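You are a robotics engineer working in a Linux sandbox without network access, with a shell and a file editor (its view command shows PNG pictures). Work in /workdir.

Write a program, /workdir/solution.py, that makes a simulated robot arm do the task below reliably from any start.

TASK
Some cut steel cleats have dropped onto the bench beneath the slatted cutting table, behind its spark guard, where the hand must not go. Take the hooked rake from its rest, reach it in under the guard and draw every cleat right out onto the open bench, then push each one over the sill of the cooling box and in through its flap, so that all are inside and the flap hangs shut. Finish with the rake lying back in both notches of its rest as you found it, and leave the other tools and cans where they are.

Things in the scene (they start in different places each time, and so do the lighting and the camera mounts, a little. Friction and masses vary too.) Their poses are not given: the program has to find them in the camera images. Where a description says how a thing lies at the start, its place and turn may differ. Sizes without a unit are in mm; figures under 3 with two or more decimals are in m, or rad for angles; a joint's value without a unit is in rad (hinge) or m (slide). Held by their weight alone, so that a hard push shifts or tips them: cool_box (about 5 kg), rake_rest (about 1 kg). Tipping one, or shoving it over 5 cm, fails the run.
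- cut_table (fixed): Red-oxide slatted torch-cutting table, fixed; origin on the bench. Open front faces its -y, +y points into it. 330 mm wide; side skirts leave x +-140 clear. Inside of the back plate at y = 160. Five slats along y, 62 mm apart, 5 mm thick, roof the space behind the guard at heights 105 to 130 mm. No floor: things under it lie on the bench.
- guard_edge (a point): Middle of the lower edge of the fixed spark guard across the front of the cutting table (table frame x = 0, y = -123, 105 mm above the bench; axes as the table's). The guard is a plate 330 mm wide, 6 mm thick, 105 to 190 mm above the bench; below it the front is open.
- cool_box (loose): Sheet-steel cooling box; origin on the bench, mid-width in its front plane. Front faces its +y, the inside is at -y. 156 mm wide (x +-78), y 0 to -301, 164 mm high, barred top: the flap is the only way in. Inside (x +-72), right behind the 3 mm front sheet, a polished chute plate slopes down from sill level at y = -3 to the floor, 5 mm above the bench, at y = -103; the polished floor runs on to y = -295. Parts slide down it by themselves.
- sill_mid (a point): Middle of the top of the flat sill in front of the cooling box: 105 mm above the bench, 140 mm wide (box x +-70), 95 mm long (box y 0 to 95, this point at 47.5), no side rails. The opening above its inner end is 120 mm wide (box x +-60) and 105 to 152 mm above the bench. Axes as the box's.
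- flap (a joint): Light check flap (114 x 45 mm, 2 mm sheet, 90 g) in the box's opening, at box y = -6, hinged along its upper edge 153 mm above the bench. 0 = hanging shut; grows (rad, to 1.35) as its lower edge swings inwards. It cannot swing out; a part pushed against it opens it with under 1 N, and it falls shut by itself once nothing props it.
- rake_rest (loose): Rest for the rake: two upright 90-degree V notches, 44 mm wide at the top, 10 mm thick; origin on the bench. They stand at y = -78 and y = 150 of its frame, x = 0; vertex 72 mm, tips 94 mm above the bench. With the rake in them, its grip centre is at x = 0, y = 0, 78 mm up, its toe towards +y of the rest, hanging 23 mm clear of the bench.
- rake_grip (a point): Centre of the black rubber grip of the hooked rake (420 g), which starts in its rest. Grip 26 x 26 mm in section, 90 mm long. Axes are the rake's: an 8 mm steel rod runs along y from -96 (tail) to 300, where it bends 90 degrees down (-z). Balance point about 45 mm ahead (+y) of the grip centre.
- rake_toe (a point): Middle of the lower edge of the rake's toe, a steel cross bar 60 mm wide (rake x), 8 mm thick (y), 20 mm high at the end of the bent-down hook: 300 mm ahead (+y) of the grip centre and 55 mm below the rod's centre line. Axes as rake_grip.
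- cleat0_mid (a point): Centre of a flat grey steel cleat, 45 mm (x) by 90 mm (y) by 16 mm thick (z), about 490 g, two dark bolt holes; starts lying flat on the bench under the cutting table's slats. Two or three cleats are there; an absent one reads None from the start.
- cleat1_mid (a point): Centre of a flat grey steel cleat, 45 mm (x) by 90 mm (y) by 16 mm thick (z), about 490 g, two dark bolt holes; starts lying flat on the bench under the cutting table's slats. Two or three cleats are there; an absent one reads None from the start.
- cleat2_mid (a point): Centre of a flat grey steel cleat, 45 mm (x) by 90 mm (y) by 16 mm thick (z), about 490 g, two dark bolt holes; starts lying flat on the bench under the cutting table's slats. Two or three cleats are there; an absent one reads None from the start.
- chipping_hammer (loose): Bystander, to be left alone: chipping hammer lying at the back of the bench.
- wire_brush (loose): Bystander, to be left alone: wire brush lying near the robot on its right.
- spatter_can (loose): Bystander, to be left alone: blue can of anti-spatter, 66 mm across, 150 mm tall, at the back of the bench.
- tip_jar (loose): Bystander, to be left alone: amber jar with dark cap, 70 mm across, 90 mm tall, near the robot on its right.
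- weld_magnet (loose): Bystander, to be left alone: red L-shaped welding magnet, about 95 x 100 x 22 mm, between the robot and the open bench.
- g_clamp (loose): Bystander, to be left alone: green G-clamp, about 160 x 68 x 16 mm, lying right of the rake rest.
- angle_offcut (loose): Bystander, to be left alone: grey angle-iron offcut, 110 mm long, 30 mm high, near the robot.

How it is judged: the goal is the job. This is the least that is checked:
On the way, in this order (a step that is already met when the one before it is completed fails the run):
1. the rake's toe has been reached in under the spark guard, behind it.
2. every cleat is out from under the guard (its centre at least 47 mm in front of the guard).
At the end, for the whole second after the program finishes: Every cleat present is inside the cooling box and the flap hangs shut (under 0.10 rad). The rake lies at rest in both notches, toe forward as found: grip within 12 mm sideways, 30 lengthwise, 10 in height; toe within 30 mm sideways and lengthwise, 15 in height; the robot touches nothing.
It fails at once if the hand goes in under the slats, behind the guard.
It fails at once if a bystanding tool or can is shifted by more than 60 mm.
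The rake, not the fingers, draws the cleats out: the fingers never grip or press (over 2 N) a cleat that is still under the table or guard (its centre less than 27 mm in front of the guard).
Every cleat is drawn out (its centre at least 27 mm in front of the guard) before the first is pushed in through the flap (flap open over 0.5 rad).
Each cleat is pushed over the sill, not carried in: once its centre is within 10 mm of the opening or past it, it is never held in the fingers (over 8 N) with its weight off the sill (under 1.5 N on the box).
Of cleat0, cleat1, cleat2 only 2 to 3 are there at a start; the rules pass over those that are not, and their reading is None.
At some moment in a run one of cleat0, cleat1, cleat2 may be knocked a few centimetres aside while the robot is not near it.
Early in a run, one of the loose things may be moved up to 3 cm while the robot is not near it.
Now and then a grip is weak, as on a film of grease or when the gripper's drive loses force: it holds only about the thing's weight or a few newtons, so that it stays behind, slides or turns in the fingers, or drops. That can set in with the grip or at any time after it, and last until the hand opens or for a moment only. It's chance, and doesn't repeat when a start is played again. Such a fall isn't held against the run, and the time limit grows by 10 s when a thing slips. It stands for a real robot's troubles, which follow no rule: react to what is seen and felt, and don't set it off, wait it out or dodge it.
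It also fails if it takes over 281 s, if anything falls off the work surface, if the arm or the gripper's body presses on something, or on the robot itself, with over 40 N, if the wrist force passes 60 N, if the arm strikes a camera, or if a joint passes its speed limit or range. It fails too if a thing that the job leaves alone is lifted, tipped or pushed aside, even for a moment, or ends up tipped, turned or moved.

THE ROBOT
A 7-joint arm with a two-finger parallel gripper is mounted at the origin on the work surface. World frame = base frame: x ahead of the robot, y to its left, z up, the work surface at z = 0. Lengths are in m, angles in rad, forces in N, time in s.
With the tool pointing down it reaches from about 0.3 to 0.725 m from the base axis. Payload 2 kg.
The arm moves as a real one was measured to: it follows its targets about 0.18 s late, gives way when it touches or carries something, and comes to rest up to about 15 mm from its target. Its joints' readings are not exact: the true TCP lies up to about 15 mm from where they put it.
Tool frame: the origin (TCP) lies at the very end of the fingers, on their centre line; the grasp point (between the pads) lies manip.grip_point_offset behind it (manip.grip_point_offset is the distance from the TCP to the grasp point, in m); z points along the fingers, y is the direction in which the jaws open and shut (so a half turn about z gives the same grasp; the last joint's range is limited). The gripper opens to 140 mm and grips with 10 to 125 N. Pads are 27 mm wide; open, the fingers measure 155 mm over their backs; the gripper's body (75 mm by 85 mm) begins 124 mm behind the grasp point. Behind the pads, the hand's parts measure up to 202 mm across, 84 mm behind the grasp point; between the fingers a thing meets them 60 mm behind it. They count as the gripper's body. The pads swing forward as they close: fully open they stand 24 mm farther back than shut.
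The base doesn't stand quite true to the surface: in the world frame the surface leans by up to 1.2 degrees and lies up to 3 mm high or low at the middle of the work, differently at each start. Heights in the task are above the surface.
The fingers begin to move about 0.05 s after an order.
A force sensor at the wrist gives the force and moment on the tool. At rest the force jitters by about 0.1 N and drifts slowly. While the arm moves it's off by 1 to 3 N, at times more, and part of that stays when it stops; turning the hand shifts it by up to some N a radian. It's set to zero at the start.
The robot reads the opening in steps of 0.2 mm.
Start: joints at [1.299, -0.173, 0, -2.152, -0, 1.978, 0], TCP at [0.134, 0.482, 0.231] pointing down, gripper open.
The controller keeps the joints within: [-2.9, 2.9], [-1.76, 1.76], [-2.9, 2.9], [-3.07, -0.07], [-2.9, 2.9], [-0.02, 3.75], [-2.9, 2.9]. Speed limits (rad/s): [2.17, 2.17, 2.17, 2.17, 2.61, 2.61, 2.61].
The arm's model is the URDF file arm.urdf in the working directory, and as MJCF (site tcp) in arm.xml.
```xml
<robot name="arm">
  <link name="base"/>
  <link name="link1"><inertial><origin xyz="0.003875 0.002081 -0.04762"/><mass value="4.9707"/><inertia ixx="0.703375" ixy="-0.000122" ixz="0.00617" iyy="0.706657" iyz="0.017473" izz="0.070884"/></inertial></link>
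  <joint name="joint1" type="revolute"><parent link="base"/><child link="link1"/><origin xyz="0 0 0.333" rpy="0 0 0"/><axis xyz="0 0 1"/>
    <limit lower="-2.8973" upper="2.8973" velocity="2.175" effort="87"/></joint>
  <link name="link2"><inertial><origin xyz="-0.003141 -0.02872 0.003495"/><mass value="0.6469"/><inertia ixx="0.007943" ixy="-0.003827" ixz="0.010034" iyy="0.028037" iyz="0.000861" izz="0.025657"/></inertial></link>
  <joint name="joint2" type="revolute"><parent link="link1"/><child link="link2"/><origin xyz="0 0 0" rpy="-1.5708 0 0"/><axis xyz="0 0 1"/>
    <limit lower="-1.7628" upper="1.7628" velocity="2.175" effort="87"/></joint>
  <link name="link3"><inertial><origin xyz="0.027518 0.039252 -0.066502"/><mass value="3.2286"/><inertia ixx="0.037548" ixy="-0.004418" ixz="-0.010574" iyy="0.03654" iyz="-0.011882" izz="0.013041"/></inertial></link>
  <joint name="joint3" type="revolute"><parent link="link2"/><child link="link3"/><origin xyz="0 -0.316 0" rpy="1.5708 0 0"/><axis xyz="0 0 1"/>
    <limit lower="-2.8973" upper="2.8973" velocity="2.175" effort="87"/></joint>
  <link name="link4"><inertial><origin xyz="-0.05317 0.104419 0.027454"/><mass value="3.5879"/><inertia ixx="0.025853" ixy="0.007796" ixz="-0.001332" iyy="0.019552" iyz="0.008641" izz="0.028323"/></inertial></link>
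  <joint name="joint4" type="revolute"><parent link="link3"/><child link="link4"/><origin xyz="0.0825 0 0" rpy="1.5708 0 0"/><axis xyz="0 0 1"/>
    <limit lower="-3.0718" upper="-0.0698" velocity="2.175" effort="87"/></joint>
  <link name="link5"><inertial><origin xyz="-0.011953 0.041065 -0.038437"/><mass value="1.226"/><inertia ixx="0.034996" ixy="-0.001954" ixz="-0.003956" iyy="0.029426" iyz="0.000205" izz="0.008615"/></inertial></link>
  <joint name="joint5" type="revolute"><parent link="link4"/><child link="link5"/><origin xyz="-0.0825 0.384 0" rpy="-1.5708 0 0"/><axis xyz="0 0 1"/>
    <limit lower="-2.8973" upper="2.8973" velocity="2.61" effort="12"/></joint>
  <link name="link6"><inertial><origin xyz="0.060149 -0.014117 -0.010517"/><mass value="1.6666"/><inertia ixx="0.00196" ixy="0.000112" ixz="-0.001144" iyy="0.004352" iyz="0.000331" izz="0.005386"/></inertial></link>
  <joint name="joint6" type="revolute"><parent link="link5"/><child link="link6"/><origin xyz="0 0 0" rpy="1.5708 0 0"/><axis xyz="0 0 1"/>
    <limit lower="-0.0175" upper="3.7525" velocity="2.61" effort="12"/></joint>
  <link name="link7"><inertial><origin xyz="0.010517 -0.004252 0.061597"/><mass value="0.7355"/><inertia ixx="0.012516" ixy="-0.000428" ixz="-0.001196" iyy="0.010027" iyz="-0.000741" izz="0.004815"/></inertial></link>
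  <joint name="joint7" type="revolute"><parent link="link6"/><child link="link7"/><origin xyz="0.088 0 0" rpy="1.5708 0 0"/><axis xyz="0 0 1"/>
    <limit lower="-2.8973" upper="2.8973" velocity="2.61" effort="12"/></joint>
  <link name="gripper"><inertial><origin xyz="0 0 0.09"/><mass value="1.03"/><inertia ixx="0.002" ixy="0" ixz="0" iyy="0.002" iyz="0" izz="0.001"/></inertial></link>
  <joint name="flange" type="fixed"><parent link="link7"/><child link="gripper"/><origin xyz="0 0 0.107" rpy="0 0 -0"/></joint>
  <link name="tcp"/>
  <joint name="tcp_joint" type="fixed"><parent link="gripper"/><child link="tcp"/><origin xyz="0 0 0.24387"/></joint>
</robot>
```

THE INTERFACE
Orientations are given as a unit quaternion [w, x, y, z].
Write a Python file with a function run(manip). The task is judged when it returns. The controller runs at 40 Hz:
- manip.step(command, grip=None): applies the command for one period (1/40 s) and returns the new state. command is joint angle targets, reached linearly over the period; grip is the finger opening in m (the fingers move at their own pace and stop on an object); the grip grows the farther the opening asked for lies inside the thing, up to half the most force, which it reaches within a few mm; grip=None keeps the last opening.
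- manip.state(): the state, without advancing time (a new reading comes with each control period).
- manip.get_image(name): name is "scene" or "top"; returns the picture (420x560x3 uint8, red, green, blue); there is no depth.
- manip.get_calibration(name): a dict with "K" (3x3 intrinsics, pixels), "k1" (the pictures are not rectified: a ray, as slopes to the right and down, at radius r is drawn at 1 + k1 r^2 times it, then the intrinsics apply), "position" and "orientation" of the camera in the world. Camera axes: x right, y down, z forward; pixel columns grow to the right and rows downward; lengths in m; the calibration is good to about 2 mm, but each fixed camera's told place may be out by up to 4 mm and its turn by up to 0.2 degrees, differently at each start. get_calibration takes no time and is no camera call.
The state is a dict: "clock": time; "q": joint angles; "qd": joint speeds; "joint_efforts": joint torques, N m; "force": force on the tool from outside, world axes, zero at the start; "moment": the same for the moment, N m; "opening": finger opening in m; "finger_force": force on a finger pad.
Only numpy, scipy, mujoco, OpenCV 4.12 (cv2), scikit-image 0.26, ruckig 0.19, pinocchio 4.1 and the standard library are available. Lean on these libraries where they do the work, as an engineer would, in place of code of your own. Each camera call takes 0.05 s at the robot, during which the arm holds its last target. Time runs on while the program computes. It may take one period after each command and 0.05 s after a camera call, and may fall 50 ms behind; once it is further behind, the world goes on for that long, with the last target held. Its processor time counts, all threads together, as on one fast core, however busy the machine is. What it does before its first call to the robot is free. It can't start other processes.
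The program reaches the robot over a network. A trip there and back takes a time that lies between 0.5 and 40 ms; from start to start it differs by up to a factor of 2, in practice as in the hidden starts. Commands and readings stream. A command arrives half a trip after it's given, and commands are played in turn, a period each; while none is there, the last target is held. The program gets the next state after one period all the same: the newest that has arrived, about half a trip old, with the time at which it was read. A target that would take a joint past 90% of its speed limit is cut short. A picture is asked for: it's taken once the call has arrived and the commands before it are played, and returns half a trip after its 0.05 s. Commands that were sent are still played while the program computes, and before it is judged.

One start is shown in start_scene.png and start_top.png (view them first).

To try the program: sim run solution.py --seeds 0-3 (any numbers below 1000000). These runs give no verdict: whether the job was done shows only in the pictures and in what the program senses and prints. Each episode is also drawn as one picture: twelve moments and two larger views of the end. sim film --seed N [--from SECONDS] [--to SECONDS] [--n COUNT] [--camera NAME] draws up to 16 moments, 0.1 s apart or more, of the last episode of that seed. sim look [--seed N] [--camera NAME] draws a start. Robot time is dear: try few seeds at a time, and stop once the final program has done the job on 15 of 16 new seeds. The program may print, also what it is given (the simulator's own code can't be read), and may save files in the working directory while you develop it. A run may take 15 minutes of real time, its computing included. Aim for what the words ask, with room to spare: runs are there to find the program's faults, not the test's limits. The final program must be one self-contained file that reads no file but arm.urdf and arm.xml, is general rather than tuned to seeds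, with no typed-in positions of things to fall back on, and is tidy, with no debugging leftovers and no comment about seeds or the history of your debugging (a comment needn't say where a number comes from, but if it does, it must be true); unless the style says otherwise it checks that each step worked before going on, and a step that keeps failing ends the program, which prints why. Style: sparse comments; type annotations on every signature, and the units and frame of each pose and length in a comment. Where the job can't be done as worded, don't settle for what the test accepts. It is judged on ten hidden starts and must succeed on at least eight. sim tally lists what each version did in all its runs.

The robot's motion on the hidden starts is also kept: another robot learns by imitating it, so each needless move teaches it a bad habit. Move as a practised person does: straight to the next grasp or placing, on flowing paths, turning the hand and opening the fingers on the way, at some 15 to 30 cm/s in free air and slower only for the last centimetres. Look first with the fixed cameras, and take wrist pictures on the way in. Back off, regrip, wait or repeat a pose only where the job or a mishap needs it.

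```bash
cd /workdir; ls -la; cat arm.xml; sim --help; nproc
```

View /workdir/start_scene.png

View /workdir/start_top.png

```text
total 660
drwxr-xr-x  3 agent agent   4096 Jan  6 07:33 .
drwxr-xr-x 23 root  root    4096 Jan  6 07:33 ..
-rw-r--r--  1 agent agent   3564 Jan  1  1970 arm.urdf
-rw-r--r--  1 agent agent   2538 Jan  1  1970 arm.xml
drwxr-xr-x  2 agent agent   4096 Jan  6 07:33 pics
-rw-r--r--  1 agent agent 314849 Jan  1  1970 start_scene.png
-rw-r--r--  1 agent agent 338303 Jan  1  1970 start_top.png
<mujoco model="arm">
  <compiler angle="radian" eulerseq="XYZ"/>
  <worldbody>
    <body name="link1" pos="0 0 0.333" euler="0 0 0">
      <joint name="joint1" axis="0 0 1" range="-2.8973 2.8973" armature="0.0803"/>
      <inertial pos="0.003875 0.002081 -0.04762" mass="4.9707" fullinertia="0.703375 0.706657 0.070884 -0.000122 0.00617 0.017473"/>
      <body name="link2" pos="0 0 0" euler="-1.5708 0 0">
        <joint name="joint2" axis="0 0 1" range="-1.7628 1.7628" armature="0.0133"/>
        <inertial pos="-0.003141 -0.02872 0.003495" mass="0.6469" fullinertia="0.007943 0.028037 0.025657 -0.003827 0.010034 0.000861"/>
        <body name="link3" pos="0 -0.316 0" euler="1.5708 0 0">
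          <joint name="joint3" axis="0 0 1" range="-2.8973 2.8973" armature="0.0404"/>
          <inertial pos="0.027518 0.039252 -0.066502" mass="3.2286" fullinertia="0.037548 0.03654 0.013041 -0.004418 -0.010574 -0.011882"/>
          <body name="link4" pos="0.0825 0 0" euler="1.5708 0 0">
            <joint name="joint4" axis="0 0 1" range="-3.0718 -0.0698" armature="0.0903"/>
            <inertial pos="-0.05317 0.104419 0.027454" mass="3.5879" fullinertia="0.025853 0.019552 0.028323 0.007796 -0.001332 0.008641"/>
            <body name="link5" pos="-0.0825 0.384 0" euler="-1.5708 0 0">
              <joint name="joint5" axis="0 0 1" range="-2.8973 2.8973" armature="0.109"/>
              <inertial pos="-0.011953 0.041065 -0.038437" mass="1.226" fullinertia="0.034996 0.029426 0.008615 -0.001954 -0.003956 0.000205"/>
              <body name="link6" pos="0 0 0" euler="1.5708 0 0">
                <joint name="joint6" axis="0 0 1" range="-0.0175 3.7525" armature="0.0854"/>
                <inertial pos="0.060149 -0.014117 -0.010517" mass="1.6666" fullinertia="0.00196 0.004352 0.005386 0.000112 -0.001144 0.000331"/>
                <body name="link7" pos="0.088 0 0" euler="1.5708 0 0">
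                  <joint name="joint7" axis="0 0 1" range="-2.8973 2.8973" armature="0.0305"/>
                  <inertial pos="0.010517 -0.004252 0.061597" mass="0.7355" fullinertia="0.012516 0.010027 0.004815 -0.000428 -0.001196 -0.000741"/>
                  <body name="gripper" pos="0 0 0.107" euler="0 0 -0">
                    <inertial pos="0 0 0.090" mass="1.03" diaginertia="0.002 0.002 0.001"/>
                    <site name="tcp" pos="0 0 0.24387"/>
                  </body>
                </body>
              </body>
            </body>
          </body>
        </body>
      </body>
    </body>
  </worldbody>
</mujoco>usage: sim [-h] {run,look,film,tally} ...

positional arguments:
  {run,look,film,tally}

options:
  -h, --help            show this help message and exit
4
```

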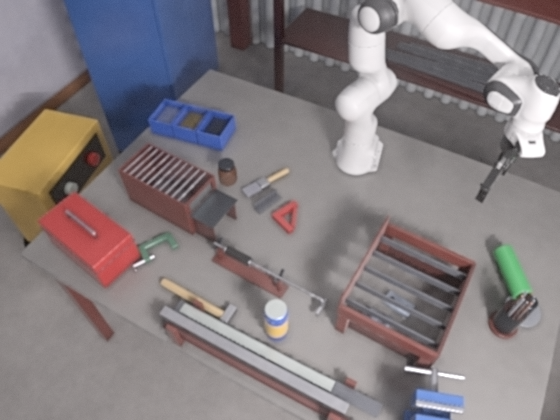

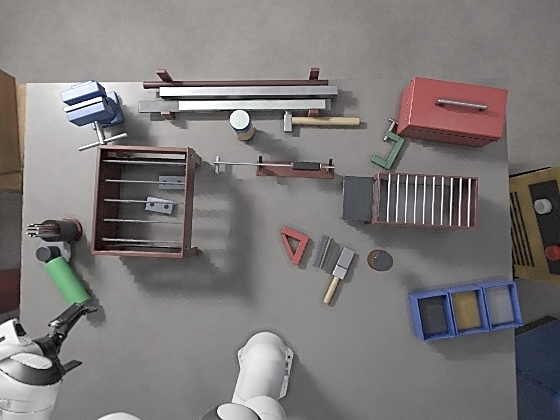

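```bash
cd /workdir; rm data/*; cat > grab.py <<'E'
import numpy as np, pickle, os, time
def run(manip):
    d={}
    for n in ("scene","top"):
        d[n]=manip.get_image(n); d[n+"_cal"]=manip.get_calibration(n)
    d["top2"]=manip.get_image("top")
    d["state"]=manip.state()
    pickle.dump(d,open("data/g_%d.pkl"%time.time_ns(),"wb"))
E
for s in $(seq 0 11); do sim run grab.py --seeds $s | head -1; mv data/g_*.pkl data/s$s.pkl; done; ls pics; sim look --seed 0; sim look --seed 0 --camera foo; sim tally
```

```text
seed 0: ran (1.53 s)
seed 1: ran (1.57 s)
seed 2: ran (1.55 s)
seed 3: ran (1.57 s)
seed 4: ran (1.54 s)
seed 5: ran (1.57 s)
seed 6: ran (1.57 s)
seed 7: ran (1.57 s)
seed 8: ran (1.56 s)
seed 9: ran (1.55 s)
seed 10: ran (1.53 s)
seed 11: ran (1.57 s)
picture: /workdir/pics/look_1.png
version 1, grab.py: 1 runs, on seeds 0; peak wrist force 0 N, highest fall 0 mm, largest shift of a thing to be left alone 0 mm
version 2, grab.py: 12 runs, on seeds 0-11; peak wrist force 0 N, highest fall 0 mm, largest shift of a thing to be left alone 0 mm
The program as it stands hasn't run.
refused: cameras: scene, top
```

```bash
cd /workdir; cat > mont.py <<'E'
import pickle,cv2,numpy as np
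D=[pickle.load(open(f"data/s{i}.pkl","rb")) for i in range(12)]
for n in("top","scene"):
    im=np.vstack([np.hstack([D[r*3+c][n] for c in range(3)]) for r in range(4)])
    cv2.imwrite(f"pics/m_{n}.png",im[...,::-1])
for d in D: print(d["top_cal"]["position"],d["top_cal"]["K"][0,0],d["top_cal"]["k1"],d["scene_cal"]["position"],d["scene_cal"]["K"][0,0],np.std(d["top"].astype(float)-d["top2"]))
E
python mont.py
```

View /workdir/pics/m_top.png

View /workdir/pics/m_scene.png

View /workdir/pics/look_1.png

```text
[ 0.41413205 -0.09063864  1.25236126] 363.0031589699148 -0.0031466741803337158 [1.24478425 0.33556608 1.32917736] 459.93829262396036 2.9353163063358543
[ 0.41888023 -0.06580086  1.27414324] 363.0031589699148 -0.0031466741803337158 [1.267854   0.32748647 1.27380012] 459.93829262396036 3.0313193379060515
[ 0.4027976  -0.06749218  1.27706361] 363.0031589699148 -0.0031466741803337158 [1.25904016 0.3380489  1.3169475 ] 459.93829262396036 3.1175508862008177
[ 0.39629492 -0.07323059  1.27316224] 363.0031589699148 -0.0031466741803337158 [1.23665236 0.33139808 1.3263858 ] 459.93829262396036 3.109001584690049
[ 0.41492859 -0.07472737  1.27891466] 363.0031589699148 -0.0031466741803337158 [1.27506089 0.36919649 1.30160406] 459.93829262396036 3.017161218700365
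[ 0.40897668 -0.0770021   1.26237271] 363.0031589699148 -0.0031466741803337158 [1.25028733 0.31357974 1.3160089 ] 459.93829262396036 3.1322431716735935
[ 0.45430819 -0.08615414  1.26688271] 363.0031589699148 -0.0031466741803337158 [1.26448956 0.33656086 1.30822784] 459.93829262396036 3.234792989209773
[ 0.38561197 -0.09538824  1.25571125] 363.0031589699148 -0.0031466741803337158 [1.22505578 0.31223254 1.30038507] 459.93829262396036 2.991638054581158
[ 0.4369256  -0.05502663  1.2678635 ] 363.0031589699148 -0.0031466741803337158 [1.28406108 0.34979771 1.27823059] 459.93829262396036 3.1216558869770124
[ 0.42389059 -0.05892189  1.27622896] 363.0031589699148 -0.0031466741803337158 [1.27040157 0.36548528 1.2814774 ] 459.93829262396036 3.0453283523489283
[ 0.45179302 -0.08261041  1.28313039] 363.0031589699148 -0.0031466741803337158 [1.26558009 0.34361607 1.30113951] 459.93829262396036 3.11178611934866
[ 0.39573126 -0.06592806  1.27893396] 363.0031589699148 -0.0031466741803337158 [1.22923622 0.37480858 1.30905867] 459.93829262396036 3.134876023058469
```

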